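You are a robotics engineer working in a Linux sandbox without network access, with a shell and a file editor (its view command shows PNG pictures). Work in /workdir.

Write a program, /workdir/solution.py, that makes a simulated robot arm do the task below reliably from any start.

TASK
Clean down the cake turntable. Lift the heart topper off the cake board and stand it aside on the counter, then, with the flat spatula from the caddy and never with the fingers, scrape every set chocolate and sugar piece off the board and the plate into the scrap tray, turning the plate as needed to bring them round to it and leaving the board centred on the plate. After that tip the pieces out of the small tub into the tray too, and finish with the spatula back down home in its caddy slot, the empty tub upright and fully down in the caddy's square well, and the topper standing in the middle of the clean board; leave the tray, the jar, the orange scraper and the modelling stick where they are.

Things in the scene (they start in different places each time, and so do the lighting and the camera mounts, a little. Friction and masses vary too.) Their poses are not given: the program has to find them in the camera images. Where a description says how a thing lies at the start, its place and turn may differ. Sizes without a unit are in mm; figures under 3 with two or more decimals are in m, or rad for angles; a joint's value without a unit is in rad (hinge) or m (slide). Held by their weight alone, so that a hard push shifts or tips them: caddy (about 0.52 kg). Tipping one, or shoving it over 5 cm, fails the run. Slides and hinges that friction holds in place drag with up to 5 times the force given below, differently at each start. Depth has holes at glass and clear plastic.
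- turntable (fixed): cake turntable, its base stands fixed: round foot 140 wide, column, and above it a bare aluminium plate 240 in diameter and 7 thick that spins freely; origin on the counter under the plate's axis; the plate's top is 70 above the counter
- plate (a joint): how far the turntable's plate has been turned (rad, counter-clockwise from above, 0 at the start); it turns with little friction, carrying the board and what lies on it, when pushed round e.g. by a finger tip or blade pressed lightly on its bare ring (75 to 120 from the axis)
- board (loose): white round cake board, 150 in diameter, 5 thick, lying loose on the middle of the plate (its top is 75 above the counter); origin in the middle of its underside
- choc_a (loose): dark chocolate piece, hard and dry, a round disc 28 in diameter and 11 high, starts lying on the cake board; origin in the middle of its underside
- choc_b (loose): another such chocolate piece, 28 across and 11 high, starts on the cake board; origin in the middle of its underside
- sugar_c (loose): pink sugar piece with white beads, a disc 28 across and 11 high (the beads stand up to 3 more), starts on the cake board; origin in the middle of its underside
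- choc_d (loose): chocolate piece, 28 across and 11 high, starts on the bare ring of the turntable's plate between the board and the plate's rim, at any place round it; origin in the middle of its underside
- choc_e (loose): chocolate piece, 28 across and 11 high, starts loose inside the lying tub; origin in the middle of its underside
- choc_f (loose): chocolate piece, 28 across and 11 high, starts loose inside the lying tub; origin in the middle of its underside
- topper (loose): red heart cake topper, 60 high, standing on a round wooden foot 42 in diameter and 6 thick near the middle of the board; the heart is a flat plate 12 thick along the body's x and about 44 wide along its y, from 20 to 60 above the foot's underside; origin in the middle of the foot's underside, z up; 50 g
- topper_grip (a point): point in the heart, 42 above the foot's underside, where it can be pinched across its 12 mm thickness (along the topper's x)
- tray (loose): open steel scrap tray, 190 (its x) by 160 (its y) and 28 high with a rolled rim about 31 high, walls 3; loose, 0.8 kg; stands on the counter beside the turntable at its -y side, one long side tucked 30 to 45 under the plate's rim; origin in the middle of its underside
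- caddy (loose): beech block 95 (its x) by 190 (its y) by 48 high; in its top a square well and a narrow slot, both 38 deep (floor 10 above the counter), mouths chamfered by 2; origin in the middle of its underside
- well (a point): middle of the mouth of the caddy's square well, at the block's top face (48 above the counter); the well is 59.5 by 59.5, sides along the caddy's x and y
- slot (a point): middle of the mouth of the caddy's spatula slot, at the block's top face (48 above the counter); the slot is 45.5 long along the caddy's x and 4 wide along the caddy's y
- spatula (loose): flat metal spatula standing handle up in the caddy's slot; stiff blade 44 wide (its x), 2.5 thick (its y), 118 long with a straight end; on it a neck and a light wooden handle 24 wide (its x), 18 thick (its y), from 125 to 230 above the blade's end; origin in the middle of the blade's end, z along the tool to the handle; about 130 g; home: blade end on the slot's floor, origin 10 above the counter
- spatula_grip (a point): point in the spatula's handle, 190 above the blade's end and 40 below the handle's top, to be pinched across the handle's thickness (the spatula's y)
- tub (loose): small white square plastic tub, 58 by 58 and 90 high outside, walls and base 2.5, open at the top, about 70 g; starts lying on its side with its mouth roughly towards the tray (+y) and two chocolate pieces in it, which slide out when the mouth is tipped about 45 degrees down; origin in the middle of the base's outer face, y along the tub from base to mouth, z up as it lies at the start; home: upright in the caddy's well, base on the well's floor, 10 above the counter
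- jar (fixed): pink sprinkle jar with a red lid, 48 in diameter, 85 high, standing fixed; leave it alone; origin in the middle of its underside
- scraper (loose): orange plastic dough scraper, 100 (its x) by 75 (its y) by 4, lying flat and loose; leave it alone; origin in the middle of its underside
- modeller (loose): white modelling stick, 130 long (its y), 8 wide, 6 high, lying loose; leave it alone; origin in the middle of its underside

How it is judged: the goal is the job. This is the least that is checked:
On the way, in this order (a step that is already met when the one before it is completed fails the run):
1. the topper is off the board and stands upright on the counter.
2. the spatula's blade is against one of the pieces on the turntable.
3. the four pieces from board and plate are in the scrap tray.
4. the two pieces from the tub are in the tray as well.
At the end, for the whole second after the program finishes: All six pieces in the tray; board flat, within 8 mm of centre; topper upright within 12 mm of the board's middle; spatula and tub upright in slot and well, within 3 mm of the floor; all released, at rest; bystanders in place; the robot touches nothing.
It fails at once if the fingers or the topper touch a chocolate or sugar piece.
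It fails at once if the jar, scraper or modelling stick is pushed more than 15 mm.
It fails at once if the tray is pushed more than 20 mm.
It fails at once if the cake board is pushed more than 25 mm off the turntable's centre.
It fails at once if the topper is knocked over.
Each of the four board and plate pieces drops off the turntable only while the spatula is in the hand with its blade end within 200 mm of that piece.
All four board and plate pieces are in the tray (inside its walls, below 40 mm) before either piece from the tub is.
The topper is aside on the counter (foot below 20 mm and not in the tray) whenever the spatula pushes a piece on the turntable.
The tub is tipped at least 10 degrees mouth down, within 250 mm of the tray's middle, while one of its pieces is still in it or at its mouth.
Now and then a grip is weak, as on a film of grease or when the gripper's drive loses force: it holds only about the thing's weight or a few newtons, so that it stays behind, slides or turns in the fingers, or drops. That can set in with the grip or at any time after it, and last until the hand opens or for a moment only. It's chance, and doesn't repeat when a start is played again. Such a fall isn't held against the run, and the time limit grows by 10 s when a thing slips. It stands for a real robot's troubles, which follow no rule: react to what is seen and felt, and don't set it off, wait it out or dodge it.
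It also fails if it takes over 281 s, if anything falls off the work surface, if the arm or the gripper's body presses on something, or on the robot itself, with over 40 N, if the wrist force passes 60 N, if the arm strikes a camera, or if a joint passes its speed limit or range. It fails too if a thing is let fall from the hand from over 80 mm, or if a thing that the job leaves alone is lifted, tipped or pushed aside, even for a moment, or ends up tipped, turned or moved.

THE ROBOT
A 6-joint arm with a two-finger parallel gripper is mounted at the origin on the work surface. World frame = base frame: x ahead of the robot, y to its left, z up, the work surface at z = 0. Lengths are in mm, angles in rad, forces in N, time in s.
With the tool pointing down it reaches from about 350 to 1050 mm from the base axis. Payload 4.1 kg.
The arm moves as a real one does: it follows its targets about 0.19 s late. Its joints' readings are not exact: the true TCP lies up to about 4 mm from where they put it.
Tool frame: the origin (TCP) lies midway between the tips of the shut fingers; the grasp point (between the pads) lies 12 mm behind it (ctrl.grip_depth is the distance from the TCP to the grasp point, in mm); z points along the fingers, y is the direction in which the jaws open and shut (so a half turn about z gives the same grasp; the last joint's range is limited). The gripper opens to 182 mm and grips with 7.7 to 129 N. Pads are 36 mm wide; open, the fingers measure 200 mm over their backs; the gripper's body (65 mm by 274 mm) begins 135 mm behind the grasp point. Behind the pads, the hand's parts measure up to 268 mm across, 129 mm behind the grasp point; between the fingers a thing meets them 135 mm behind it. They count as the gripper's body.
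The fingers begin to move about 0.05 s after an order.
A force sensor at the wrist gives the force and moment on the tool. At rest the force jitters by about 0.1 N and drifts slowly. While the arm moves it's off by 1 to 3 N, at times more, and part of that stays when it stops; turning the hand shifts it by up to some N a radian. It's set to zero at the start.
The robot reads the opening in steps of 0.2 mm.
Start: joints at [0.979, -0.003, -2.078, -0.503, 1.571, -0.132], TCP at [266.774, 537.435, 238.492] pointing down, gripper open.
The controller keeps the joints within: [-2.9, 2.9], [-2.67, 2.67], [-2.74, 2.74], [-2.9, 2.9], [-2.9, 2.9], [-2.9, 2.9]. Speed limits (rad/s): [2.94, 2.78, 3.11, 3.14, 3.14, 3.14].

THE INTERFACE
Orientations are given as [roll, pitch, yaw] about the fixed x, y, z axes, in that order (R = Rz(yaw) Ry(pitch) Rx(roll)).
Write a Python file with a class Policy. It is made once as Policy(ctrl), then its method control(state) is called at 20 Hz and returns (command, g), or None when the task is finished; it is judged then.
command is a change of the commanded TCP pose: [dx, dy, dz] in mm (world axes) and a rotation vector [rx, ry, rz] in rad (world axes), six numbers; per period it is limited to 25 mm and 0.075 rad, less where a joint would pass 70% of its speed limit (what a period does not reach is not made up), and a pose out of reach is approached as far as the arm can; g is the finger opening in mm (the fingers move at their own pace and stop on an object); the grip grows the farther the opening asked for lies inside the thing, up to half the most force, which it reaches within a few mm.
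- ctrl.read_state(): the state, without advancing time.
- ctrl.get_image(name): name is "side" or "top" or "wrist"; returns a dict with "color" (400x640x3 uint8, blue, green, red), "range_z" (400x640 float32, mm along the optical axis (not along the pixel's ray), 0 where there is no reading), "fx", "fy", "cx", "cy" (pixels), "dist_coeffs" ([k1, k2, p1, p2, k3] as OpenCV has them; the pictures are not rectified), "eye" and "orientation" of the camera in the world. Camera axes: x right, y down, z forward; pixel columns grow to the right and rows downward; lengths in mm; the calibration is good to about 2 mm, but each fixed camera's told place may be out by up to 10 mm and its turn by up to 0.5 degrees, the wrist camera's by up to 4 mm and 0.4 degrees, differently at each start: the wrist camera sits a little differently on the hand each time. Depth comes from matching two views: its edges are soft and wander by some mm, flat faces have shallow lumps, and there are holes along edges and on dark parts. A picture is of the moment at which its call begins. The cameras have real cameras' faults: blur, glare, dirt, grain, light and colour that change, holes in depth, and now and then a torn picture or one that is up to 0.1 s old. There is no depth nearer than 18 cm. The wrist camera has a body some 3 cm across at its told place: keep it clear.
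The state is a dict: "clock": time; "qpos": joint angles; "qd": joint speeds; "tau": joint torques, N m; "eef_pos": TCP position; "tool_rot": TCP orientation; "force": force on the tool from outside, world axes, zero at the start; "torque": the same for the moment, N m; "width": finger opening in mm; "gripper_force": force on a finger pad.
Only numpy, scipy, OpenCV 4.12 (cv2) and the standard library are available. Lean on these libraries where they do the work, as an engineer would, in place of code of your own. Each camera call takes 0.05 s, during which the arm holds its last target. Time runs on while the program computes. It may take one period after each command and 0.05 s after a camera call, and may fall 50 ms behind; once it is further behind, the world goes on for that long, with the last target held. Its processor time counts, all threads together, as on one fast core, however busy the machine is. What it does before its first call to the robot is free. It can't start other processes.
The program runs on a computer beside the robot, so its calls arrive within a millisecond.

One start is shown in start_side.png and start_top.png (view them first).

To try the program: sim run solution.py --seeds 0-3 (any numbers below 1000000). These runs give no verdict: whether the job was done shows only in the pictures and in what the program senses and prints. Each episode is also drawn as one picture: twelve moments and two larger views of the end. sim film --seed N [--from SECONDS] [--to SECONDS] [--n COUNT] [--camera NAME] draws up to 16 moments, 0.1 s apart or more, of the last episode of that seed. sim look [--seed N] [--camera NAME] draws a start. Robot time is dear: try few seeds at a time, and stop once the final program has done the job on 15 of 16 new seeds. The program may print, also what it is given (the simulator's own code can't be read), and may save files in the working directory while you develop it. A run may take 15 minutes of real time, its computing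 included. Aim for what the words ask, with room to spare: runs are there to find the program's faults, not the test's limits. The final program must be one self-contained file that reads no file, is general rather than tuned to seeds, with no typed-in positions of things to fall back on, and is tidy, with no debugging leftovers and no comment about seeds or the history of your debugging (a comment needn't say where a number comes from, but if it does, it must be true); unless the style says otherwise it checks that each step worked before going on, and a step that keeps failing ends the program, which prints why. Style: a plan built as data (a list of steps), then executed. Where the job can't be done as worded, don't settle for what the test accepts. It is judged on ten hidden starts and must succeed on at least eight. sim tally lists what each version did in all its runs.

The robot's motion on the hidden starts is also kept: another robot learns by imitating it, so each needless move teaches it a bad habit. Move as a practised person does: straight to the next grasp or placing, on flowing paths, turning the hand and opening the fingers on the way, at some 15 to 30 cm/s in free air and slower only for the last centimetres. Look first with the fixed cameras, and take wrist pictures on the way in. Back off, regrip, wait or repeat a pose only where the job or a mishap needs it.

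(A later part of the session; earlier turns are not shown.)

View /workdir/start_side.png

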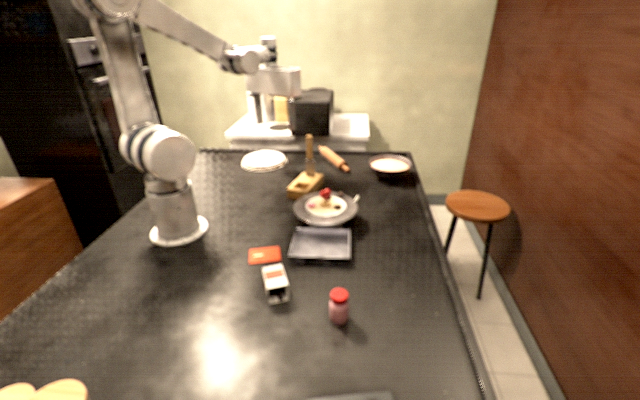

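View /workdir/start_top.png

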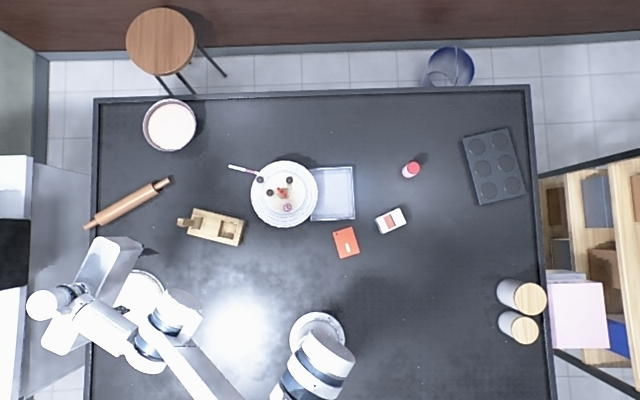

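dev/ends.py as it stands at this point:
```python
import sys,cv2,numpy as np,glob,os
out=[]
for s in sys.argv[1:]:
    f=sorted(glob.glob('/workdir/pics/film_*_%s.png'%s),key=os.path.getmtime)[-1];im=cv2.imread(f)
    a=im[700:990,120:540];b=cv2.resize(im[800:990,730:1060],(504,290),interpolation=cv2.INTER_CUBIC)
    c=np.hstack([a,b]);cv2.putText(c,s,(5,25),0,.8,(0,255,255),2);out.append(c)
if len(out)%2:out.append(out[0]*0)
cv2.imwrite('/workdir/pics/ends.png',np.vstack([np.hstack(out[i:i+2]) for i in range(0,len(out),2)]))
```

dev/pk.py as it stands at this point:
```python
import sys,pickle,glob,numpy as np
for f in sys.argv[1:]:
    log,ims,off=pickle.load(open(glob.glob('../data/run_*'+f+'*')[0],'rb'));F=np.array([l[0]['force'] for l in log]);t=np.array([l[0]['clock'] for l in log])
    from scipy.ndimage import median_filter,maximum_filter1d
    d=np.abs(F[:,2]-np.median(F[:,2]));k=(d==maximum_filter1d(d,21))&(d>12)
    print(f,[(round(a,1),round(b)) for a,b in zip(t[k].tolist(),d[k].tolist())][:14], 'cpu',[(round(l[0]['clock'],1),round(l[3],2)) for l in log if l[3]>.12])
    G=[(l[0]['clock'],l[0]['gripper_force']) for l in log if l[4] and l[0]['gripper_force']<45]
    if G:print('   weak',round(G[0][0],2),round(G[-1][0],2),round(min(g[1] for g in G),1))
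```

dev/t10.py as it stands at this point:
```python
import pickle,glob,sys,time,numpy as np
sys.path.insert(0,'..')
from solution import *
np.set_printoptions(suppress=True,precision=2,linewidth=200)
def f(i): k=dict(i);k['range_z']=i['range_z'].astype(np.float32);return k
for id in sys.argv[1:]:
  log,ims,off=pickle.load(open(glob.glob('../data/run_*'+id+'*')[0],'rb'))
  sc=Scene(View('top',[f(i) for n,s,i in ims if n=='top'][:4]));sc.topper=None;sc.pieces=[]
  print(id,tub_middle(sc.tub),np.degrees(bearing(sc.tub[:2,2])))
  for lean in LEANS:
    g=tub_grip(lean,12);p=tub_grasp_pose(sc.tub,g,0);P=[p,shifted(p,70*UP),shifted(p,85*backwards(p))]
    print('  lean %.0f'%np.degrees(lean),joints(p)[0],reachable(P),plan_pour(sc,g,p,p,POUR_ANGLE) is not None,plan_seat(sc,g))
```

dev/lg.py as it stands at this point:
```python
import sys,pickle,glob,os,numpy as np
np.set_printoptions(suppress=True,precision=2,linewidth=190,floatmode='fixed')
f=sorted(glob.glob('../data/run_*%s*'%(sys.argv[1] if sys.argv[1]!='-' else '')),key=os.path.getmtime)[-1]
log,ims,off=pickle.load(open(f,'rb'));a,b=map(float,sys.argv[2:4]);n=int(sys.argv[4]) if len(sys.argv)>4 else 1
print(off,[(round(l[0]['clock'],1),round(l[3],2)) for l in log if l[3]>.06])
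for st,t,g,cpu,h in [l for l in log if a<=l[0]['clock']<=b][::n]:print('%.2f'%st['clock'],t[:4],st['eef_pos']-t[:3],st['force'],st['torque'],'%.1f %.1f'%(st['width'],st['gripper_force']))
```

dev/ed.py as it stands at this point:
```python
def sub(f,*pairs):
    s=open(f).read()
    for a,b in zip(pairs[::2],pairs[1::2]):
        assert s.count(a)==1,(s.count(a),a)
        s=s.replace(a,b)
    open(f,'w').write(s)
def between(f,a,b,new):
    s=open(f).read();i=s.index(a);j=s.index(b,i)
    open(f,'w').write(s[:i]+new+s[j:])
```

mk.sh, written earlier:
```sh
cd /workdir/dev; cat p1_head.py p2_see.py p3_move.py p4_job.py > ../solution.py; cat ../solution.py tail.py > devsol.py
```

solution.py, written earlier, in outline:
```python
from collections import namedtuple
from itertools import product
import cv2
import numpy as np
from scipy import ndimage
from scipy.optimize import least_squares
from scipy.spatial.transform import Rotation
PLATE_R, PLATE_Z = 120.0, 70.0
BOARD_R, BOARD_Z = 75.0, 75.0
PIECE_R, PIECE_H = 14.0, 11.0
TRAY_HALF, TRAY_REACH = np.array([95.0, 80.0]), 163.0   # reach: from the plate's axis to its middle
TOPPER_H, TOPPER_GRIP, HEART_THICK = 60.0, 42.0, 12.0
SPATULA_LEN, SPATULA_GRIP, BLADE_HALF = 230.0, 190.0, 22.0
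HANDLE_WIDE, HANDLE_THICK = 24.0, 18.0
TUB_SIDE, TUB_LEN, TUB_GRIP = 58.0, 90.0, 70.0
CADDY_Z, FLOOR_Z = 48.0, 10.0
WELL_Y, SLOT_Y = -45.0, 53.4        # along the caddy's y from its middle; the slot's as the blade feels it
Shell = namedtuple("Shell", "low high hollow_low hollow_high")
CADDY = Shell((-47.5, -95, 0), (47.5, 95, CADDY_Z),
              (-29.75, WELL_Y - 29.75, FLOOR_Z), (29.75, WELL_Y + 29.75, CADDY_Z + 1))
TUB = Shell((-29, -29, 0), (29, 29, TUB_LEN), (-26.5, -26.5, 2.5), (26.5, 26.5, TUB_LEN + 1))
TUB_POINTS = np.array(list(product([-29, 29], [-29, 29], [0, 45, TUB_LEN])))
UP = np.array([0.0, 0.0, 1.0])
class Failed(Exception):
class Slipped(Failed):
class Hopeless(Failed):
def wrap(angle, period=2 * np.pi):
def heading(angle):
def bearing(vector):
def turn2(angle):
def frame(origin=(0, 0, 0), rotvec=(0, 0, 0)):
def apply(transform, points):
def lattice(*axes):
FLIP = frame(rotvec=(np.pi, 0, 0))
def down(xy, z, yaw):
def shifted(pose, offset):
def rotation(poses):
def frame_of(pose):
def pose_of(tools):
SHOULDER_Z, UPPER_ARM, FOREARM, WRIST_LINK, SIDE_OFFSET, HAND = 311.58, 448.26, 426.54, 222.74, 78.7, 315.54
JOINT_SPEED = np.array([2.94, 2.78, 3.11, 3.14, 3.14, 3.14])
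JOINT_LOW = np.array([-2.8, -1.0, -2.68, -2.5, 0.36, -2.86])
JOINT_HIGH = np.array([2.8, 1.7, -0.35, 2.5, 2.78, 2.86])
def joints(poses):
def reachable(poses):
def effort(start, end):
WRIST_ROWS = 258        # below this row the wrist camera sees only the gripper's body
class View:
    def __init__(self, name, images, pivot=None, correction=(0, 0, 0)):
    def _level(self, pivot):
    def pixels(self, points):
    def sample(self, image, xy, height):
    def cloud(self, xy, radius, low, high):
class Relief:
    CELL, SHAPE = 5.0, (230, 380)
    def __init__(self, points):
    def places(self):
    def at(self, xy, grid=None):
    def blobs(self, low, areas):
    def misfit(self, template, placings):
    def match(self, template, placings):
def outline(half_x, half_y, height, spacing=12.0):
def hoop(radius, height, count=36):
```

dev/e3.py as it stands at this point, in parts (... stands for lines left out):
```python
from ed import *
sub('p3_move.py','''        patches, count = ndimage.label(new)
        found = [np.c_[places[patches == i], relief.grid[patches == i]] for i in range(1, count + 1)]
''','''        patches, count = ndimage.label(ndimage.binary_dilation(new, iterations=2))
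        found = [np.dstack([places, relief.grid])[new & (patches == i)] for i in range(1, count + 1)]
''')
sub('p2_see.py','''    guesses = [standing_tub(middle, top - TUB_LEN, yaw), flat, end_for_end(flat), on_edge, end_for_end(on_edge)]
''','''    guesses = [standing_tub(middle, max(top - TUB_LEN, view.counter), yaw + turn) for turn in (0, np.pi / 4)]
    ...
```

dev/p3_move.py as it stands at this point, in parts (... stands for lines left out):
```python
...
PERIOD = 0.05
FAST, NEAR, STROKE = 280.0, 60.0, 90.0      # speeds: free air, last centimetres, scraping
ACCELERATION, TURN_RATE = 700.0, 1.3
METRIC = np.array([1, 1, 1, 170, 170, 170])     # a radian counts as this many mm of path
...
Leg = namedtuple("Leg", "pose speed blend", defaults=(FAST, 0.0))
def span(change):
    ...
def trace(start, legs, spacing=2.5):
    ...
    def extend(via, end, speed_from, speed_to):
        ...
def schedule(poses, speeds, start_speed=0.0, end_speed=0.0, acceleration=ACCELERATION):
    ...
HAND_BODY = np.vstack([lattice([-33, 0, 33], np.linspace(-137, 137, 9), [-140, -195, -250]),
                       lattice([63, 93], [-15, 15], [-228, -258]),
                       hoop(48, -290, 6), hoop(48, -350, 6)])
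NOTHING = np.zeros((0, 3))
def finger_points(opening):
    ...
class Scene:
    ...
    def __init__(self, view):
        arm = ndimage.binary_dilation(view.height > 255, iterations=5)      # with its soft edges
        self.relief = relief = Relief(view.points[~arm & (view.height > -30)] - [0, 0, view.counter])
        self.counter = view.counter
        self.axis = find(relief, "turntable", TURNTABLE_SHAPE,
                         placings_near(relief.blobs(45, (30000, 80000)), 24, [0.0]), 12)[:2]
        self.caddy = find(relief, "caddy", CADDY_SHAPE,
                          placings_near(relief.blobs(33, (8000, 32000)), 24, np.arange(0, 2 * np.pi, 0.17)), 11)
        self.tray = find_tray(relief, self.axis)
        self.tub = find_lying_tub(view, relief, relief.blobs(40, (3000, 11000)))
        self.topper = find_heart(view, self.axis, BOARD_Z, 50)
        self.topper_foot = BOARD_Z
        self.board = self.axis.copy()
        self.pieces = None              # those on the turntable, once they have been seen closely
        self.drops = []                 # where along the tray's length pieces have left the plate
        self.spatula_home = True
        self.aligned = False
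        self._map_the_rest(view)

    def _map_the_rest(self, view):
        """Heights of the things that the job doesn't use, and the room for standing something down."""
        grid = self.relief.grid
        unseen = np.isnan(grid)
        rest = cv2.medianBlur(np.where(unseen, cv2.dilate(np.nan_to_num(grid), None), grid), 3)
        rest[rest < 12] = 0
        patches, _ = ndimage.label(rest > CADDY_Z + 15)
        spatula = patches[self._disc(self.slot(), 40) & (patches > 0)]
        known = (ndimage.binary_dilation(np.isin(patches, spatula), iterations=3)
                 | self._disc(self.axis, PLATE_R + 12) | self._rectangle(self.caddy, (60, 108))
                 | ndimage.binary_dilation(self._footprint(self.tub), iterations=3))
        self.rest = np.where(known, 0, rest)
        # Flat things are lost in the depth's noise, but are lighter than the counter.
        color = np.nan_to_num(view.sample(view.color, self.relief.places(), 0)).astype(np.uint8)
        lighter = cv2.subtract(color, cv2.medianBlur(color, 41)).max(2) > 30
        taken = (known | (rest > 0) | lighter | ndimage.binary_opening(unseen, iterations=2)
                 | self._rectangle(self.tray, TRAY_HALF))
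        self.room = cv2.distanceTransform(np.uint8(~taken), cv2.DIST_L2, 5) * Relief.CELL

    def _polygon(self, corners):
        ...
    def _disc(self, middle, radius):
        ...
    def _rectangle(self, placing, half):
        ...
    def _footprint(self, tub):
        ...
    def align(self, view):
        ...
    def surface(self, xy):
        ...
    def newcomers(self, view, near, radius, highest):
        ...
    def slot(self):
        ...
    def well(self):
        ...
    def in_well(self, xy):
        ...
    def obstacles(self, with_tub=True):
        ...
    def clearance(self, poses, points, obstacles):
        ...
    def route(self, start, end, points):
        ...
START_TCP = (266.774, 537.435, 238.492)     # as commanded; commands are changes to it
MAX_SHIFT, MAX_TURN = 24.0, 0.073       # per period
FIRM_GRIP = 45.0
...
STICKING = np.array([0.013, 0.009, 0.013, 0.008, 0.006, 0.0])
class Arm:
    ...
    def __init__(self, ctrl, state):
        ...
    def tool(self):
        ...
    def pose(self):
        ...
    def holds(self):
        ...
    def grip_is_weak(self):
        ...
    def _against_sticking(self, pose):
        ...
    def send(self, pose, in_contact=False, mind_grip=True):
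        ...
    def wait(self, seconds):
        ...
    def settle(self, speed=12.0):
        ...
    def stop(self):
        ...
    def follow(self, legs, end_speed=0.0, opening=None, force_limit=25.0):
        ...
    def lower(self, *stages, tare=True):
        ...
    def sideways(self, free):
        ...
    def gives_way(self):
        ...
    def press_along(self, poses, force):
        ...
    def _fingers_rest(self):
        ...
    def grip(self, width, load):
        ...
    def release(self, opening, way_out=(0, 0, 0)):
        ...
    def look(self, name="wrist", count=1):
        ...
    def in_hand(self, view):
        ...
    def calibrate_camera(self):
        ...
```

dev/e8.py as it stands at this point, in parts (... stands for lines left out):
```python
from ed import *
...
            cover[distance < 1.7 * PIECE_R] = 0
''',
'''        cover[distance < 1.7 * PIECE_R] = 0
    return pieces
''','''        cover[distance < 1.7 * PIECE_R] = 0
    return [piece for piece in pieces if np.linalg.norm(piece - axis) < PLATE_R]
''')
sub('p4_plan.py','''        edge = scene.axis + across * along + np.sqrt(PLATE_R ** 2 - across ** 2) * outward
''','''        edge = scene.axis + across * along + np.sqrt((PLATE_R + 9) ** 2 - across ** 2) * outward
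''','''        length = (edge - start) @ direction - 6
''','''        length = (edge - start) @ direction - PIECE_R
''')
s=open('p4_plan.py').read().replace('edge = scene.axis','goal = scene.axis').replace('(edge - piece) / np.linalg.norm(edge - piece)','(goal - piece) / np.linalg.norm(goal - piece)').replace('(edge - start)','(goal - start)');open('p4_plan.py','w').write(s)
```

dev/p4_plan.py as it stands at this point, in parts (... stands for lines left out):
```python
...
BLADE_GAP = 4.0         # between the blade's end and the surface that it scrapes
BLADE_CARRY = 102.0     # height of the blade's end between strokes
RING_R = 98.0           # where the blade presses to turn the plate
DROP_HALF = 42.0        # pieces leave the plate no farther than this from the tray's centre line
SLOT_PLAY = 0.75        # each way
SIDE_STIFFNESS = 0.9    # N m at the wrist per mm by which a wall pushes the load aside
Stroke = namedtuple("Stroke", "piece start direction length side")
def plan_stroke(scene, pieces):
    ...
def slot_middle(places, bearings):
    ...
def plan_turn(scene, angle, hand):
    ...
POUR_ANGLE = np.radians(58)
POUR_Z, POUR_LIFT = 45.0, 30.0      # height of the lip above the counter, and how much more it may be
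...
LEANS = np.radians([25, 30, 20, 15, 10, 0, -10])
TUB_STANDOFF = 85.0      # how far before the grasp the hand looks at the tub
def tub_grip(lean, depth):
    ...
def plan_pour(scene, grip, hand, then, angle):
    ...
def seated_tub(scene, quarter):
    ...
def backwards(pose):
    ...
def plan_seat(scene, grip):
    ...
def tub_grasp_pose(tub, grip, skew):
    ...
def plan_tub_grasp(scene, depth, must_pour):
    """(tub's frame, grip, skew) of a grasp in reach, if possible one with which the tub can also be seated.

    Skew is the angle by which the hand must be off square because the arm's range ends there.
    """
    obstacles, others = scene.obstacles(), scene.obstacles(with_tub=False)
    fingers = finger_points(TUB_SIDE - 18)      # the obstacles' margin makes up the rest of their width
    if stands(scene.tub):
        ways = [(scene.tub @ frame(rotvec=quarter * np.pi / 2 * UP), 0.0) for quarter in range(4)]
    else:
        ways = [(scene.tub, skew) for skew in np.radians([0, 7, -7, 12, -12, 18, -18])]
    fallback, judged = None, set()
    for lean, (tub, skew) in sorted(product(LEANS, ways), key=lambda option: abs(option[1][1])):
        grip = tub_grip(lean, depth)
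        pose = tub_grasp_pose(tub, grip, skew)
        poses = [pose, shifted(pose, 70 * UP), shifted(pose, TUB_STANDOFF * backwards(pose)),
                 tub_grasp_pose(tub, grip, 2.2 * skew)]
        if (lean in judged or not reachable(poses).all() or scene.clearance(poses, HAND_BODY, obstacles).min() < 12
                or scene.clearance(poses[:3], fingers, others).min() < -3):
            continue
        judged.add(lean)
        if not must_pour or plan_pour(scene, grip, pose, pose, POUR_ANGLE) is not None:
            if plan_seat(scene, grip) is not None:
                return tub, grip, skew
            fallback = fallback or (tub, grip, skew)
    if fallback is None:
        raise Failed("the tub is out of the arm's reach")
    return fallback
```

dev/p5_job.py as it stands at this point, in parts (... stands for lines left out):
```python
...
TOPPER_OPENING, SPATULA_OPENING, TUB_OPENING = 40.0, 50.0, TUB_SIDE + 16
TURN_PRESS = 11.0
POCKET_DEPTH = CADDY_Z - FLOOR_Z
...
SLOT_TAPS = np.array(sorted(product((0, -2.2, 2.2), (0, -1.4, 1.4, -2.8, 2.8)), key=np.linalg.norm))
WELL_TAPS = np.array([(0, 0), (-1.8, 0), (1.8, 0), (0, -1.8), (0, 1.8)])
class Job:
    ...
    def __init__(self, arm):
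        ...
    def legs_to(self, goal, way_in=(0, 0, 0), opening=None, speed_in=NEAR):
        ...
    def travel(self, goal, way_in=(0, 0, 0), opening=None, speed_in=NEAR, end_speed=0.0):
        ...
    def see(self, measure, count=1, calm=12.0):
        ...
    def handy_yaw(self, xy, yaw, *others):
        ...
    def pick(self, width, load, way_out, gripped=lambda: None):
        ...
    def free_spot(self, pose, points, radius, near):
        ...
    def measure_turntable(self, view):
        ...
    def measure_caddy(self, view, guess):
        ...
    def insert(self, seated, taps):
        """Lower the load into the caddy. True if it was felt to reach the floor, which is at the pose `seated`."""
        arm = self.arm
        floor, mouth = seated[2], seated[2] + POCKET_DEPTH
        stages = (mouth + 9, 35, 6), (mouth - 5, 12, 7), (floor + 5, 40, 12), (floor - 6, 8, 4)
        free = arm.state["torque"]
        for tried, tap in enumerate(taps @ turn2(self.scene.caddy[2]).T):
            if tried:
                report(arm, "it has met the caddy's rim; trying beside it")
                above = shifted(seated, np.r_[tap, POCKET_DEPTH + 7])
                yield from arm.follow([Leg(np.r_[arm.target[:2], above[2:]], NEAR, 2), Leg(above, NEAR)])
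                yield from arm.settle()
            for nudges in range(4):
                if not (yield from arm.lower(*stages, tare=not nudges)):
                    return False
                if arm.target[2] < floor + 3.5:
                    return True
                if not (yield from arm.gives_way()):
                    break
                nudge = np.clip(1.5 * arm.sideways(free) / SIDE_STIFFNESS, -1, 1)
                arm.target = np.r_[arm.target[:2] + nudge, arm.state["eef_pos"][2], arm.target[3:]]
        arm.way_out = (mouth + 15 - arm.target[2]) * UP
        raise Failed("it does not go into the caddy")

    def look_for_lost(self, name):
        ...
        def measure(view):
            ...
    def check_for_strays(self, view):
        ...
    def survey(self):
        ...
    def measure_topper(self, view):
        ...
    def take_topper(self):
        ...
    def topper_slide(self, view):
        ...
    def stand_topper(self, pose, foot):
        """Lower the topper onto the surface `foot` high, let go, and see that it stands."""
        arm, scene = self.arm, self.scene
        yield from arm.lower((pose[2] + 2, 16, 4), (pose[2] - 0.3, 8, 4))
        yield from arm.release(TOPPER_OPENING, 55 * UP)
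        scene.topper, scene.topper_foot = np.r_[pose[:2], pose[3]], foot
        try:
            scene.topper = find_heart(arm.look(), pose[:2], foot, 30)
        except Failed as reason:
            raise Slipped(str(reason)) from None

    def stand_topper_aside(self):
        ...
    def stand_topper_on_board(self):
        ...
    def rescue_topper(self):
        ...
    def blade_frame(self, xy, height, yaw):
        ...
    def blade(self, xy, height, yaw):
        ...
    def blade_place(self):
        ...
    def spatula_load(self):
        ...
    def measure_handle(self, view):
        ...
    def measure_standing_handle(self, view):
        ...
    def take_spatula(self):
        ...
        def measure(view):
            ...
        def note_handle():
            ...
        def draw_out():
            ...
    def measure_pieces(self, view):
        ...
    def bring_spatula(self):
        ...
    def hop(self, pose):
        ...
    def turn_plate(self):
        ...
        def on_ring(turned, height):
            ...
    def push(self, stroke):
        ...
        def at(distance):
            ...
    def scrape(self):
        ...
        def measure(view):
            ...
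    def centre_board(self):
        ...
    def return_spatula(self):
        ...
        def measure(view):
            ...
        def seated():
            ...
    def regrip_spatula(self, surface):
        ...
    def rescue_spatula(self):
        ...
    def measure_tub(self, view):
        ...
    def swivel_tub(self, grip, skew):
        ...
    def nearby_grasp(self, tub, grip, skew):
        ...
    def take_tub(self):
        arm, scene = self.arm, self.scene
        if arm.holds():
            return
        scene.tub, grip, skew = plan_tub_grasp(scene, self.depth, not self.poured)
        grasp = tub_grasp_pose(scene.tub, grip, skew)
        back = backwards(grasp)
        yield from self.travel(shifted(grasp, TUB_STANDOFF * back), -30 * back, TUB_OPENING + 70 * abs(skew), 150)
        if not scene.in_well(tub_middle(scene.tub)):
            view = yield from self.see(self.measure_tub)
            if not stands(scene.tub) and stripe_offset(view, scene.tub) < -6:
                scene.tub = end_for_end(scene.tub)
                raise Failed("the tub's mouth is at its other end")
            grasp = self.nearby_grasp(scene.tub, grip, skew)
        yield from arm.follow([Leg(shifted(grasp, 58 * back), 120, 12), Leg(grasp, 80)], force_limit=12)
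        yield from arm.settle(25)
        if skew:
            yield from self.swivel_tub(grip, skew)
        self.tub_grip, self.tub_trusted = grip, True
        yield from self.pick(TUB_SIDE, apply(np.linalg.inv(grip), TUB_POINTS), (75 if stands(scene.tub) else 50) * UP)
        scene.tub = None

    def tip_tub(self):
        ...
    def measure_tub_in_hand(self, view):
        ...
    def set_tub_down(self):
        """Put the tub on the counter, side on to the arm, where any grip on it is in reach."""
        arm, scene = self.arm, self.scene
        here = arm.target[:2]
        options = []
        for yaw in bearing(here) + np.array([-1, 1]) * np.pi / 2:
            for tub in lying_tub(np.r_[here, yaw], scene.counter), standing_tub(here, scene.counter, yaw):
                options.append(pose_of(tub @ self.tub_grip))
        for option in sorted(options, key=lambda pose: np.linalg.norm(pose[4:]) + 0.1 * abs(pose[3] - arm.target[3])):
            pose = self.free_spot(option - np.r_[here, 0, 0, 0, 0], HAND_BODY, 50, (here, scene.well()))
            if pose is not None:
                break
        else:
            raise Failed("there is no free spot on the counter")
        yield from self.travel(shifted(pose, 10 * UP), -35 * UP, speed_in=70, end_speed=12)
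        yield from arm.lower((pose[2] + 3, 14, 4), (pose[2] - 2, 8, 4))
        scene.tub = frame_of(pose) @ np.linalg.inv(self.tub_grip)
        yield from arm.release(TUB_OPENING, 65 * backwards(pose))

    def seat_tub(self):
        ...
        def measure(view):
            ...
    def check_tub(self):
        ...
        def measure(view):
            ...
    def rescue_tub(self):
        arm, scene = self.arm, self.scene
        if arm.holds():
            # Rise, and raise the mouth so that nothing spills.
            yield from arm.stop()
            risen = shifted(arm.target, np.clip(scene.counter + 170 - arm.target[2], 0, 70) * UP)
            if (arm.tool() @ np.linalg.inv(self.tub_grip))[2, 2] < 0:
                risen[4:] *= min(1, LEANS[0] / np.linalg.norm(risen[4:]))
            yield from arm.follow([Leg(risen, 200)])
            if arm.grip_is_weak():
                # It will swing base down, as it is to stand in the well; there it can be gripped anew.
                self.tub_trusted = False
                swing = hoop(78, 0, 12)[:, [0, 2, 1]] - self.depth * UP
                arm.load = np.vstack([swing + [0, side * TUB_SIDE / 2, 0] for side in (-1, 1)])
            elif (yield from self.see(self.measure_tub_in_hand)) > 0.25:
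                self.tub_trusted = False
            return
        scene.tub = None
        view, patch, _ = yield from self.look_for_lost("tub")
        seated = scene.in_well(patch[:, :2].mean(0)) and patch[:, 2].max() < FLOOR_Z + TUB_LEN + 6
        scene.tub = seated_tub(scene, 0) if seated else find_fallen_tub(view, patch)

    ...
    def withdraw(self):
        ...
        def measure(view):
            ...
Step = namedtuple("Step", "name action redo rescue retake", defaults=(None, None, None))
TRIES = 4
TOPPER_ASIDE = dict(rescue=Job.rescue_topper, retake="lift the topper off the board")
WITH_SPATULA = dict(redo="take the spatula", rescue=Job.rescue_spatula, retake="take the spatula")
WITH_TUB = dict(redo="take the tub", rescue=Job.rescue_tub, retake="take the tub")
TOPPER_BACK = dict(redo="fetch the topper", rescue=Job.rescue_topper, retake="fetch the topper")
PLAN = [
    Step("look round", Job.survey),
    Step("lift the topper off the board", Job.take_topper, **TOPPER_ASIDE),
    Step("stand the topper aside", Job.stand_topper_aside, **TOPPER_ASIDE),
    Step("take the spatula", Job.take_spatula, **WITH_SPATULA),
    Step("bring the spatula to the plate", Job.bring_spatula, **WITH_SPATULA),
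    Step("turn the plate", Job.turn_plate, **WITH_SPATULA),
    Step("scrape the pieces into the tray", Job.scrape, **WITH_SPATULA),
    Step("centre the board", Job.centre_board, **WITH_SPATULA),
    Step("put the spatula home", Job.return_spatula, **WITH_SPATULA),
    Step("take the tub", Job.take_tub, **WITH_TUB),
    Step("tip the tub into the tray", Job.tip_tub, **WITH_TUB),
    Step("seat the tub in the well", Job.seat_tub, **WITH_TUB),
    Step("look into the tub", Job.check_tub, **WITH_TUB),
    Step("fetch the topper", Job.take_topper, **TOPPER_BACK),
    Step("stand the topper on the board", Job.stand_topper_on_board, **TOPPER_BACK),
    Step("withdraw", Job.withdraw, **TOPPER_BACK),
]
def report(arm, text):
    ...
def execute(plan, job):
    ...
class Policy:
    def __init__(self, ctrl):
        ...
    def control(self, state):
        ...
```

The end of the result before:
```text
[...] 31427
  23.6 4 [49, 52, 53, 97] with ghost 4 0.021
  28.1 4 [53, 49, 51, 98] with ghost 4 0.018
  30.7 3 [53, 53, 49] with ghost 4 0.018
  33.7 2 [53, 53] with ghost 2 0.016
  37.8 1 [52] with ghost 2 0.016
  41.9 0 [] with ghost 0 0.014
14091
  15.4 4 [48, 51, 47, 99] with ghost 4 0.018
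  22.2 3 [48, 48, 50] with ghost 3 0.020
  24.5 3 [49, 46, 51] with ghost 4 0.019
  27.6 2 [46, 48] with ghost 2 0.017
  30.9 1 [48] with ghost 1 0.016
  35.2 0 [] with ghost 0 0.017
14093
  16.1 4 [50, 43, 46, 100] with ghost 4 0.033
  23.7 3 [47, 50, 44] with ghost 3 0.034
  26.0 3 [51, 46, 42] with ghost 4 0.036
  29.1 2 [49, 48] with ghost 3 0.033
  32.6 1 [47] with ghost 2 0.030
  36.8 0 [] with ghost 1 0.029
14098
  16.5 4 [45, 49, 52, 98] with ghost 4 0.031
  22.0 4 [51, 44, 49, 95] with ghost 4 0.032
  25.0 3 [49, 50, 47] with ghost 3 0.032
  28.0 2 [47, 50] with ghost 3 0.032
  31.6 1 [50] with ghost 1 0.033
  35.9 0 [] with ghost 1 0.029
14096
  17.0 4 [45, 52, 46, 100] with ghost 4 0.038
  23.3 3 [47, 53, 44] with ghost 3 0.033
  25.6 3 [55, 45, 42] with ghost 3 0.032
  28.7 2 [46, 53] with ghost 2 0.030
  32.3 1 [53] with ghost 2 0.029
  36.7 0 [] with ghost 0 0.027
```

```bash
cd /workdir; awk 'length>120{print FILENAME": "FNR": "length}' solution.py; sed -n 520,530p solution.py; cat > dev/go.sh <<'EOF'
cd /workdir; sim run solution.py --seeds $1-$2 2>&1 | grep -v -E "s  (look round|lift the|stand the|take the|bring the|turn the|scrape|centre the|look into|fetch|withdraw|put the|tip the|seat the)|printed:|drawn"; sim tally | tail -2; cd dev; python ends.py $(seq $1 $2)
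EOF
sh dev/go.sh 20 23
```

View /workdir/pics/ends.png

```text
    if agreement < 0.7:
        raise Failed("the tub is not clearly seen")
    tub = max((tub @ frame(rotvec=quarter * np.pi / 2 * UP) for quarter in range(4)), key=lambda way: way[2, 0])
    return tub if stands(tub) or stripe_offset(view, tub) > -6 else end_for_end(tub)


# ---------------------------------------------------------------------------- paths

PERIOD = 0.05
FAST, NEAR, STROKE = 280.0, 60.0, 90.0      # speeds: free air, last centimetres, scraping
ACCELERATION, TURN_RATE = 700.0, 1.3
seed 20: ran (43.69 s, 0.39 s of it while the program computed)
  peaks (forces smoothed over 0.04 s; joint_speed as a share of its limit): {'wrist_N': 30.31, 'joint_speed': 0.49}
       5.1 s  the grip has gone weak; gripping again
      42.0 s  could not take the tub: the tub is out of the arm's reach
      42.0 s  could not take the tub: the tub is out of the arm's reach
      42.0 s  could not take the tub: the tub is out of the arm's reach
      42.0 s  could not take the tub: the tub is out of the arm's reach
      42.0 s  could not take the tub: the tub is out of the arm's reach
      42.0 s  giving up
seed 21: ran (73.87 s, 0.17 s of it while the program computed)
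  peaks (forces smoothed over 0.04 s; joint_speed as a share of its limit): {'wrist_N': 27.92, 'joint_speed': 0.53}
      68.2 s  could not stand the topper on the board: the grip has gone weak
      72.5 s  board 3.8 mm off the plate's centre, topper 0.1 mm off the board's
      72.5 s  done
seed 22: ran (74.42 s, 0.27 s of it while the program computed)
  peaks (forces smoothed over 0.04 s; joint_speed as a share of its limit): {'wrist_N': 21.61, 'joint_speed': 0.51}
      73.1 s  board 3.1 mm off the plate's centre, topper 1.2 mm off the board's
      73.1 s  done
seed 23: ran (71.13 s, 0.28 s of it while the program computed)
  peaks (forces smoothed over 0.04 s; joint_speed as a share of its limit): {'wrist_N': 48.31, 'joint_speed': 0.54}
      69.8 s  board 2.4 mm off the plate's centre, topper 1.0 mm off the board's
      69.8 s  done
4 run
version 18, dev/i2.py: 2 runs, on seeds 18-19; peak wrist force 29 N, highest fall 45 mm, largest shift of a thing to be left alone 0 mm
version 19, solution.py as it stands: 4 runs, on seeds 20-23; peak wrist force 48 N, highest fall 45 mm, largest shift of a thing to be left alone 0 mm
```

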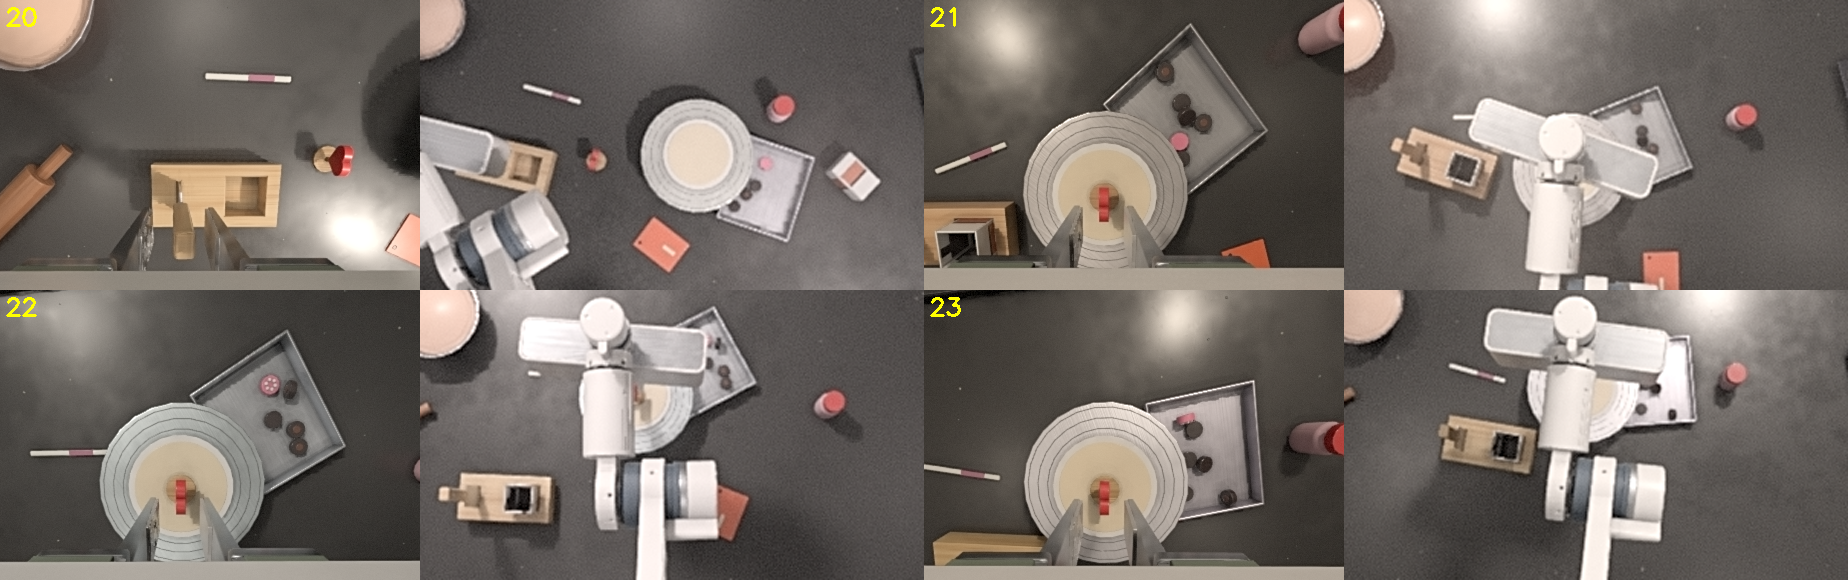

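```bash
cd /workdir; cp dev/devsol.py dev/i3.py; echo 'del PLAN[1:]' >> dev/i3.py; (sim run dev/i3.py --seeds 20 > dev/o1.txt 2>&1 & sim run dev/devsol.py --seeds 23 > dev/o2.txt 2>&1; wait); cat dev/o1.txt dev/o2.txt; cd dev; python pk.py $(grep -o 'LOG.*' o2.txt | cut -c5-); python t10.py $(grep -o 'LOG.*' o1.txt | cut -c5-); cat t3.py
```

```text
seed 20: ran (1.7 s)
  peaks (forces smoothed over 0.04 s; joint_speed as a share of its limit): {'wrist_N': 0.04, 'joint_speed': 0.0}
  printed:
       0.0 s  look round
       0.2 s  done
    LOG 225267_14055
seed 20 drawn, picture: /workdir/pics/film_48_20.png
1 run
seed 23: ran (71.51 s, 0.06 s of it while the program computed)
  peaks (forces smoothed over 0.04 s; joint_speed as a share of its limit): {'wrist_N': 41.68, 'joint_speed': 0.54}
  printed:
       0.0 s  look round
       0.3 s  lift the topper off the board
       5.6 s  stand the topper aside
       8.9 s  take the spatula
      13.8 s  bring the spatula to the plate
      15.2 s  turn the plate
      20.3 s  scrape the pieces into the tray
      33.9 s  centre the board
      33.9 s  put the spatula home
      40.1 s  take the tub
      46.4 s  the grip has gone weak; gripping again
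      47.4 s  tip the tub into the tray
      53.2 s  seat the tub in the well
      59.8 s  look into the tub
      62.1 s  fetch the topper
      65.3 s  stand the topper on the board
      69.0 s  withdraw
      70.1 s  board 2.3 mm off the plate's centre, topper 1.1 mm off the board's
      70.1 s  done
    LOG 225267_14051
seed 23 drawn, picture: /workdir/pics/film_47_23.png
1 run
225267_14051 [(8.4, 36), (17.6, 35), (59.5, 13)] cpu [(0.1, 0.55), (15.2, 0.16), (56.1, 0.18)]
   weak 46.41 46.51 28.6
225267_14055 [ 457.47 -413.88] -139.5491796637639
  lean 25 [-1.11  0.44 -2.22 -0.97  1.99 -1.84] [ True  True  True] True 0
  lean 30 [-1.15  0.45 -2.2  -0.93  2.07 -1.9 ] [ True  True  True] False 0
  lean 20 [-1.07  0.43 -2.22 -1.01  1.91 -1.79] [ True  True  True] True 0
  lean 15 [-1.03  0.43 -2.23 -1.04  1.83 -1.74] [ True  True  True] True 0
  lean 10 [-0.99  0.43 -2.23 -1.06  1.74 -1.7 ] [ True  True  True] True 0
  lean 0 [-0.9   0.43 -2.22 -1.08  1.57 -1.61] [ True  True  True] True None
  lean -10 [-0.82  0.45 -2.21 -1.07  1.4  -1.52] [ True  True  True] True None
import sys;sys.path.insert(0,'..')
from solution import *
import pickle,time
np.set_printoptions(suppress=True,precision=2,linewidth=170)
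for k in range(8):
    d=pickle.load(open(f'../data/cap{k}.pkl','rb'));t=time.time()
    s=Scene(View('top',[d['top']]));t1=time.time();tub=s.tub.copy()
    s.topper=None;o=[]
    for a in np.r_[tub[2],np.arange(0,6.28,.3927)]:
        s.tub=np.r_[tub[:2],a];t1=time.time()
        try:
            lean,skew=plan_tub_grasp(s,11.5,True);t2=time.time();g=tub_grip(lean,11.5);p=tub_grasp_pose(lying_tub(s.tub,0),g,skew);s.tub=None
            q=plan_seat(s,g);P=plan_pour(s,g,p,p if q is None else pose_of(seated_tub(s,q)@g),POUR_ANGLE)
            if not o:print(k,np.degrees([lean,skew]),q,P[-1],joints(P[-1]),round(t2-t1,2))
            o.append('%.0f/%.0f/%s'%(np.degrees(lean),np.degrees(skew),q))
        except Failed as e:o.append('X')
    print('    ',*o[1:])
```

```bash
cd /workdir/dev; python lg.py 14051 7.7 8.9;python lg.py 14051 16.9 18.2; cat > t12.py <<'EOF'
import pickle,glob,sys,time,numpy as np
sys.path.insert(0,'..')
from solution import *
np.set_printoptions(suppress=True,precision=1,linewidth=200)
def f(i): k=dict(i);k['range_z']=i['range_z'].astype(np.float32);return k
log,ims,off=pickle.load(open(glob.glob('../data/run_*14055*')[0],'rb'))
sc=Scene(View('top',[f(i) for n,s,i in ims if n=='top'][:4]));sc.topper=None;sc.pieces=[]
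ob,ot=sc.obstacles(),sc.obstacles(False);print(sc.tray,sc.axis)
for lean in LEANS:
    g=tub_grip(lean,12);p=tub_grasp_pose(sc.tub,g,0);P=[p,shifted(p,70*UP),shifted(p,85*backwards(p))]
    print(np.degrees(lean),sc.clearance(P,HAND_BODY,ob),sc.clearance(P,finger_points(40),ot))
g=tub_grip(LEANS[0],12);p=tub_grasp_pose(sc.tub,g,0)
im=cv2.applyColorMap(np.uint8(np.clip(ot*2.5,0,255)),cv2.COLORMAP_JET);im=cv2.resize(im,None,fx=5,fy=5,interpolation=0)
for w in apply(frame_of(p),finger_points(40)):c=(w[:2]-sc.relief.origin)+2.5;cv2.circle(im,(int(c[1]),int(c[0])),2,(255,255,255),-1)
cv2.imwrite('../pics/a.png',im[350:900,350:1100])
EOF
python t12.py
```

View /workdir/pics/a.png

```text
[ 1.14 -0.58  0.00] [(0.1, 0.55), (5.6, 0.08), (11.3, 0.11), (15.2, 0.16), (20.3, 0.09), (22.9, 0.12), (26.0, 0.09), (29.7, 0.11), (33.9, 0.11), (40.1, 0.12), (44.6, 0.07), (56.1, 0.18), (62.1, 0.11), (67.3, 0.06), (70.1, 0.1)]
7.71 [434.78  73.08  40.37  -0.17] [ 2.19  0.02 12.24] [-2.06 -6.13 -0.82] [ 0.05 -0.01  0.04] 11.8 64.5
7.76 [434.78  73.08  39.57  -0.17] [ 2.07  0.02 10.03] [-2.92 -6.03 -1.19] [0.04 0.00 0.05] 11.8 64.5
7.81 [434.78  73.08  38.77  -0.17] [1.82 0.04 8.25] [-2.40 -6.30 -1.04] [ 0.03 -0.01  0.03] 11.8 64.5
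7.86 [434.78  73.08  37.97  -0.17] [1.46 0.04 6.90] [-3.48 -6.43 -0.97] [0.06 0.00 0.04] 11.8 64.5
7.91 [434.78  73.08  37.17  -0.17] [1.09 0.03 5.94] [-3.11 -6.55 -0.65] [0.04 0.01 0.03] 11.8 64.5
7.96 [434.78  73.08  36.37  -0.17] [0.84 0.05 5.35] [-2.89 -6.20 -0.94] [0.05 0.01 0.04] 11.8 64.5
8.01 [434.78  73.08  35.57  -0.17] [0.72 0.04 5.00] [-2.59 -6.50 -0.43] [0.06 0.02 0.04] 11.8 64.5
8.06 [434.78  73.08  35.17  -0.17] [0.65 0.06 4.39] [-2.17 -6.68 -0.71] [0.05 0.01 0.02] 11.8 64.5
8.11 [434.78  73.08  34.77  -0.17] [0.55 0.05 3.77] [-2.61 -6.38 -0.72] [0.04 0.02 0.04] 11.8 64.5
8.16 [434.78  73.08  34.37  -0.17] [0.44 0.07 3.21] [-2.54 -6.57 -0.36] [0.05 0.00 0.05] 11.8 64.5
8.21 [434.78  73.08  33.97  -0.17] [0.26 0.04 2.70] [-2.83 -6.03 -0.71] [0.04 0.01 0.04] 11.8 64.5
8.26 [434.78  73.08  33.57  -0.17] [0.11 0.06 2.32] [-2.66 -6.27 -0.28] [0.05 0.01 0.04] 11.8 64.5
8.31 [434.78  73.08  33.57  -0.17] [0.04 0.05 1.71] [-2.77 -6.35 -0.43] [0.05 0.01 0.05] 11.8 64.5
8.36 [434.78  73.08  33.57  -0.17] [0.06 0.04 1.23] [-2.79 -6.44 -0.47] [0.04 0.01 0.05] 11.8 64.5
8.41 [434.78  73.08  36.08  -0.17] [ 0.24  0.13 -1.50] [-23.31  -3.24  35.45] [ 0.83  6.32 -0.01] 11.8 64.5
8.46 [434.78  73.08  34.58  -0.17] [ 0.43  0.09 -0.02] [-8.10 -5.23 17.58] [0.25 1.51 0.08] 11.8 64.5
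8.51 [434.78  73.08  34.58  -0.17] [0.52 0.05 0.02] [-6.03 -5.65 12.71] [0.05 1.11 0.03] 11.8 64.5
8.56 [434.78  73.08  34.58  -0.17] [0.52 0.08 0.02] [-6.12 -5.70 12.89] [0.07 1.18 0.02] 11.8 64.5
8.61 [434.78  73.08  34.58  -0.17] [ 0.49  0.04 -0.02] [-1.41 -6.39  0.84] [ 0.03 -0.12  0.03] 17.1 0.0
8.66 [434.78  73.08  34.58  -0.17] [ 0.44  0.07 -0.06] [-1.93 -6.12  0.71] [ 0.03 -0.08  0.05] 27.3 0.0
8.71 [434.78  73.08  34.58  -0.17] [ 0.46  0.05 -0.05] [-2.35 -5.99  0.37] [ 0.04 -0.02  0.04] 35.5 0.0
8.76 [434.78  73.08  34.58  -0.17] [ 0.44  0.04 -0.06] [-2.36 -6.18  0.25] [ 0.04 -0.01  0.04] 38.4 0.0
8.81 [434.78  73.08  34.58  -0.17] [ 0.41  0.05 -0.07] [-2.65 -6.17 -0.08] [0.04 0.01 0.04] 39.5 0.0
8.86 [434.78  73.08  35.43  -0.17] [ 0.46  0.05 -0.91] [-2.68 -6.01 -0.08] [0.04 0.01 0.03] 39.7 0.0
[ 1.14 -0.58  0.00] [(0.1, 0.55), (5.6, 0.08), (11.3, 0.11), (15.2, 0.16), (20.3, 0.09), (22.9, 0.12), (26.0, 0.09), (29.7, 0.11), (33.9, 0.11), (40.1, 0.12), (44.6, 0.07), (56.1, 0.18), (62.1, 0.11), (67.3, 0.06), (70.1, 0.1)]
16.91 [594.35 121.21 253.30   0.26] [0.01 0.03 2.74] [-0.98 -4.55 -1.26] [0.03 0.01 0.06] 17.8 64.5
16.96 [594.35 121.21 252.75   0.26] [-0.02  0.04  2.70] [-1.14 -4.47 -1.14] [0.02 0.01 0.05] 17.8 64.5
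17.01 [594.35 121.21 252.20   0.26] [0.01 0.00 2.66] [-0.82 -4.47 -1.31] [0.02 0.01 0.06] 17.8 64.5
17.06 [594.35 121.21 251.65   0.26] [-0.03  0.02  2.59] [-0.94 -4.99 -1.36] [0.02 0.00 0.07] 17.8 64.5
17.11 [594.35 121.21 251.10   0.26] [ 0.00 -0.01  2.60] [-1.19 -4.86 -0.71] [0.03 0.01 0.05] 17.8 64.5
17.16 [594.35 121.21 254.71   0.26] [ 0.06  0.00 -1.50] [-1.51 -4.63  4.06] [0.05 0.10 0.06] 17.8 64.5
17.21 [594.35 121.21 253.21   0.26] [ 0.50  0.05 -0.08] [-2.29 -4.81  6.62] [0.07 0.64 0.05] 17.8 64.5
17.26 [594.47 121.24 252.72   0.26] [0.51 0.03 0.40] [-1.71 -4.38  6.98] [0.16 0.51 0.03] 17.8 64.5
17.31 [594.86 121.34 252.65   0.26] [ 0.15 -0.08  0.49] [-1.70 -4.17  6.88] [0.17 0.51 0.03] 17.8 64.5
17.36 [595.49 121.50 252.63   0.25] [-0.47 -0.24  0.53] [-1.75 -4.28  7.06] [0.16 0.52 0.02] 17.8 64.5
17.41 [596.38 121.73 252.54   0.24] [-1.39 -0.42  0.61] [-1.71 -4.41  7.02] [0.15 0.51 0.03] 17.8 64.5
17.46 [597.53 122.00 252.47   0.23] [-2.53 -0.75  0.68] [-1.71 -4.30  7.05] [0.17 0.50 0.03] 17.8 64.5
17.51 [598.94 122.32 253.82   0.21] [-3.86 -1.03 -0.72] [-1.96 -4.54 15.00] [0.14 0.57 0.02] 17.8 64.5
17.56 [600.61 122.66 255.30   0.20] [-5.05 -1.35 -2.25] [-1.96 -4.53 22.20] [0.26 0.62 0.03] 17.8 64.5
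17.61 [602.55 123.03 257.16   0.18] [-6.36 -1.64 -4.16] [-1.70 -4.51 33.99] [0.42 0.68 0.06] 17.8 64.5
17.66 [604.75 123.39 257.03   0.15] [-7.87 -1.96 -4.00] [-1.75 -3.63 24.45] [0.59 0.49 0.11] 17.8 64.5
17.71 [607.22 123.74 255.36   0.13] [-9.33 -2.22 -2.23] [-2.24 -3.94 12.02] [0.73 0.53 0.11] 17.8 64.5
17.76 [609.96 124.06 254.68   0.10] [-10.80  -2.45  -1.52] [-1.58 -3.84  7.62] [0.73 0.59 0.08] 17.8 64.5
17.81 [612.97 124.31 254.73   0.07] [-12.41  -2.58  -1.64] [-2.79 -3.43  8.54] [0.70 0.69 0.07] 17.8 64.5
17.86 [616.25 124.48 254.96   0.04] [-13.67  -2.60  -1.83] [-3.26 -2.87  9.69] [0.90 0.63 0.09] 17.8 64.5
17.91 [619.80 124.54 255.66  -0.00] [-14.85  -2.47  -2.58] [-2.47 -3.72 13.62] [1.16 0.62 0.11] 17.8 64.6
17.96 [623.61 124.47 255.75  -0.04] [-16.01  -2.20  -2.70] [-2.19 -2.90 13.40] [1.39 0.63 0.09] 17.8 64.6
18.01 [627.67 124.22 255.60  -0.08] [-17.16  -1.70  -2.52] [-1.46 -2.18 11.66] [1.51 0.63 0.08] 17.8 64.6
18.06 [631.97 123.77 255.27  -0.13] [-18.34  -1.05  -2.20] [-2.93 -2.34  9.41] [1.56 0.62 0.07] 17.8 64.6
18.11 [636.32 123.13 255.01  -0.17] [-19.35  -0.16  -1.96] [-3.45 -2.82  8.07] [1.45 0.58 0.05] 17.8 64.6
18.16 [640.63 122.29 255.49  -0.22] [-20.16   0.87  -2.45] [-1.60 -2.99 10.94] [1.23 0.45 0.07] 17.8 64.6
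[ 434.2 -227.5    6. ] [506.1 -72.7]
25.0 [105.  175.  212.1] [-17.2  52.8  75. ]
29.999999999999996 [102.4 172.4 201. ] [-18.1  51.9  81.4]
20.0 [106.6 176.6 221.9] [-16.2  53.8  76. ]
14.999999999999998 [ 98.6 168.6 189.3] [-15.   55.   76.4]
10.0 [101.1 171.1 184.8] [-14.8  55.2  71.6]
0.0 [103. 173. 188.] [-18.1  51.9  66.9]
-10.0 [ 95.3 165.3 179. ] [-21.   49.   64.3]
```

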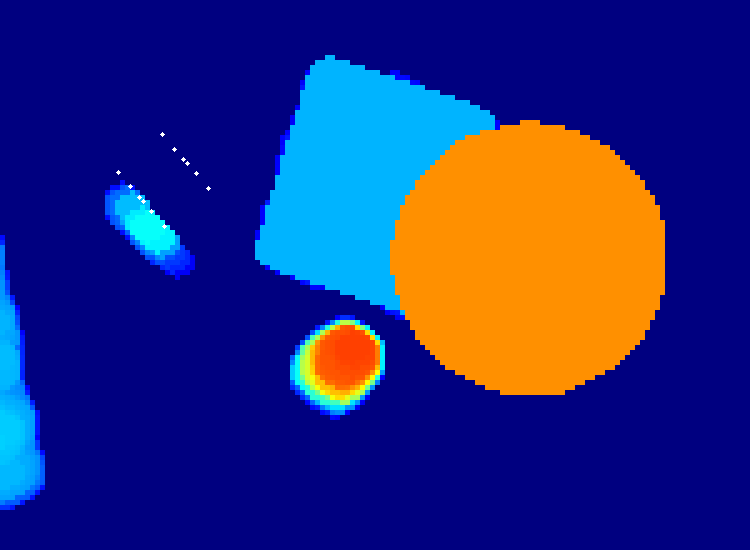

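```bash
cd /workdir/dev; cat > e9.py <<'EOF'
from ed import *
sub('p3_move.py','''                 | ndimage.binary_dilation(self._footprint(self.tub), iterations=3))''','''                 | (ndimage.distance_transform_edt(~self._footprint(self.tub)) * Relief.CELL < 23))''',
'''        self.spatula_home = True
        self.aligned''','''        self.spatula_home = True
        self.tub_fallen = False         # if so, it may lie too close to something for the fingers
        self.aligned''')
sub('p4_plan.py','''                or scene.clearance(poses[:3], fingers, others).min() < -3):''','''                or (scene.tub_fallen and scene.clearance(poses[:3], fingers, others).min() < -3)):''')
sub('p5_job.py','''        scene.tub = None
        view, patch, _''','''        scene.tub, scene.tub_fallen = None, True
        view, patch, _''',
'(pose[2] + 2, 16, 4), (pose[2] - 0.3, 8, 4)','(pose[2] + 5.5, 16, 4), (pose[2] + 0.6, 7, 4)',
'(pose[2] + 3, 14, 4), (pose[2] - 2, 8, 4)','(pose[2] + 5.5, 14, 4), (pose[2] - 0.5, 7, 4)',
'(floor + 5, 40, 12)','(floor + 6.5, 40, 12)')
EOF
python e9.py; sh mk.sh; cat > t13.py <<'EOF'
import pickle,glob,sys,time,numpy as np
sys.path.insert(0,'..')
from solution import *
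from multiprocessing import Pool
def f(i): k=dict(i);k['range_z']=i['range_z'].astype(np.float32);return k
def go(fn):
  log,ims,off=pickle.load(open(fn,'rb'))
  if [i[0] for i in ims[:4]]!=['top']*4:return None
  sc=Scene(View('top',[f(i) for n,s,i in ims if n=='top'][:4]));sc.topper=None;sc.pieces=[]
  m=tub_middle(sc.tub);o=[]
  for a in np.arange(0,6.28,.2618):
    sc.tub=lying_tub(np.r_[m,a],sc.counter)
    try:
      t,g,sk=plan_tub_grasp(sc,12,True);o.append('%d%s%s'%(round(np.degrees(np.arcsin(g[0,0]))),'s' if sk else '','' if plan_seat(sc,g) is not None else 'N'))
    except Failed:o.append('XX')
  return (round(sc.axis[0]/8),round(sc.axis[1]/8)),'%s %s %s %s '%(fn[-9:-4],sc.axis.round(),sc.tray.round(1),sc.caddy.round(1))+' '.join(o)
with Pool(4) as p:
  for v in dict(r for r in p.map(go,sorted(glob.glob('../data/run_*'))) if r).values():print(v)
EOF
python t13.py
```

```text
_6459 [597. -61.] [ 595.5 -228.6    6.3] [478.8 281.6   6. ] 25 25 25 25 25 25 25 25 25 25 25 25 25 25 25 25 25 25 25 25 25s 15sN 25s 25
_8315 [579.  15.] [ 650.  -137.5    6.6] [377.1 293.6   6.1] 25 25 25 25 25 25 25 20 20s 10N 10N 20s 20 25 25 25 25 25 25 25 20s 10sN 25s 25
_8317 [513.  48.] [ 541.4 -114.     6.4] [514.  342.5   6. ] 25 25 25 25 25 25 25 25 25 25 25 25 25 25 25 25 25 25 25 25s 25s 20s 25 25
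_8318 [666. -42.] [ 670.4 -217.1    6.4] [445.7 210.7   6.1] 25 25 25 25 25 25 25 25 20 20s 15N 15N 20s 25 25 25 25 25 25 25 25 20s 20s 25s
_8319 [540. 143.] [611.4 -16.1   6.7] [444.7 454.4  -0. ] 25 25 25 25 25 25 20 20s 10N 10N 15N 20s 25 25 25 25 25 25 25 25s 15sN 25s 25 25
27725 [586. -23.] [ 606.8 -186.6    6.4] [521.6 250.7   6.1] 25 25 25 25 25 25 20 20s 0N 0N 0N 0N 0N 20s 25 25 25 25 25 25 20s 10sN 25s 25
27727 [618. -46.] [ 559.3 -207.     5.8] [468.2 301.2   0. ] 25 25 25 25 25 25 25 25 25 20 20 25 25 25 25 25 25 25 25 25 25s 20s 25s 25
20014 [619.  37.] [ 662.5 -129.8    6.5] [489.4 360.6   6.1] 25 25 25 25 25 25 25 25 25 25 25 25 25 25 25 25 25 25 25 25 25s 20s 25s 25
27726 [498. -34.] [ 434.9 -194.4    6. ] [400.1 334.    5.9] 25 25 25 25 25 25 25 25 25 25 25 25 25 25 25 25 25 25 25 25 25s 15s 15s 25
27733 [619.  36.] [ 662.5 -129.9    6.5] [489.9 361.2   6. ] 25 25 25 25 25 25 25 25 25 25 25 25 25 25 25 25 25 25 25 25 25s 20s 25s 25
_7348 [648.   9.] [ 648.7 -164.1    6.2] [465.9 284.1   0. ] 25 25 25 25 25 25 25 20s 10N 10N 10N 10N 20s 25 25 25 25 25 25 25 25s 0sN 20s 25
_7344 [596.  25.] [ 659.3 -136.     6.6] [382.4 306.8   5.9] 25 25 25 25 25 25 25 25 25 25 25 25 25 25 25 25 25 25 25 25 25s 10sN 25s 25
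14093 [592.  -6.] [ 633.1 -169.1    6.4] [464.3 236.    0. ] 25 25 25 25 25 25 25 25 25 25 25 25 25 25 25 25 25 25 25 25 20s 15sN 25s 25
14098 [628.  -6.] [ 669.4 -173.4    6.4] [385.2 377.7  -0. ] 25 25 25 25 25 25 25 10 10s 0N 0N 0N 0N 10 20 25 25 25 25 25 15 25s 15s 20
14091 [671.  91.] [632.1 -79.2   6. ] [486.3 305.2   6.2] 25 25 25 25 25 25 25 25 20 20 20 25 25 25 25 25 25 25 25 20 25s 25s 20 25
14096 [554. -36.] [ 482.2 -191.6    5.9] [500.4 415.4   6.1] 25 25 25 25 25 25 25 25 20 15 15 20 25 25 25 25 25 25 25 25 10s 15s 25s 25
31427 [579. 109.] [587.8 -59.5   6.4] [ 4.738e+02  4.557e+02 -1.000e-01] 25 25 25 25 25 25 25 15 15s 10N 10N 15s 15 25 25 25 25 25 25 25 25s 15s 25s 25
31429 [594.  14.] [ 519.1 -141.2    5.9] [ 4.746e+02  3.596e+02 -1.000e-01] 25 25 25 25 25 25 25 20 15 15 15 20 25 25 25 25 25 25 25 20 15s 10s 15 25
31434 [612.  58.] [ 656.7 -110.3    6.5] [352.3 381.8   6. ] 25 25 25 25 25 25 25 25 25 25 25 25 25 25 25 25 25 25 25 25 15s 10s 20 25
31437 [670. -17.] [ 627.7 -178.     6.1] [433.5 349.1   6.1] 25 25 25 25 25 25 25 25 25 25 25 25 25 25 25 25 25 25 25 25 20 10s 15s 25
14051 [623.  24.] [ 647.8 -144.1    6.4] [496.3 229.    6.1] 25 25 25 25 25 25 25 25 25 25 25 25 25 25 25 25 25 25 25 20 25s 25s 20 25
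14055 [506. -73.] [ 434.2 -227.5    6. ] [487.2 342.7   6. ] 25 25 25 25 25 25 25 25 25 25 25 25 25 25 25 25 25 25 25 25 20s 25s 10 25
```

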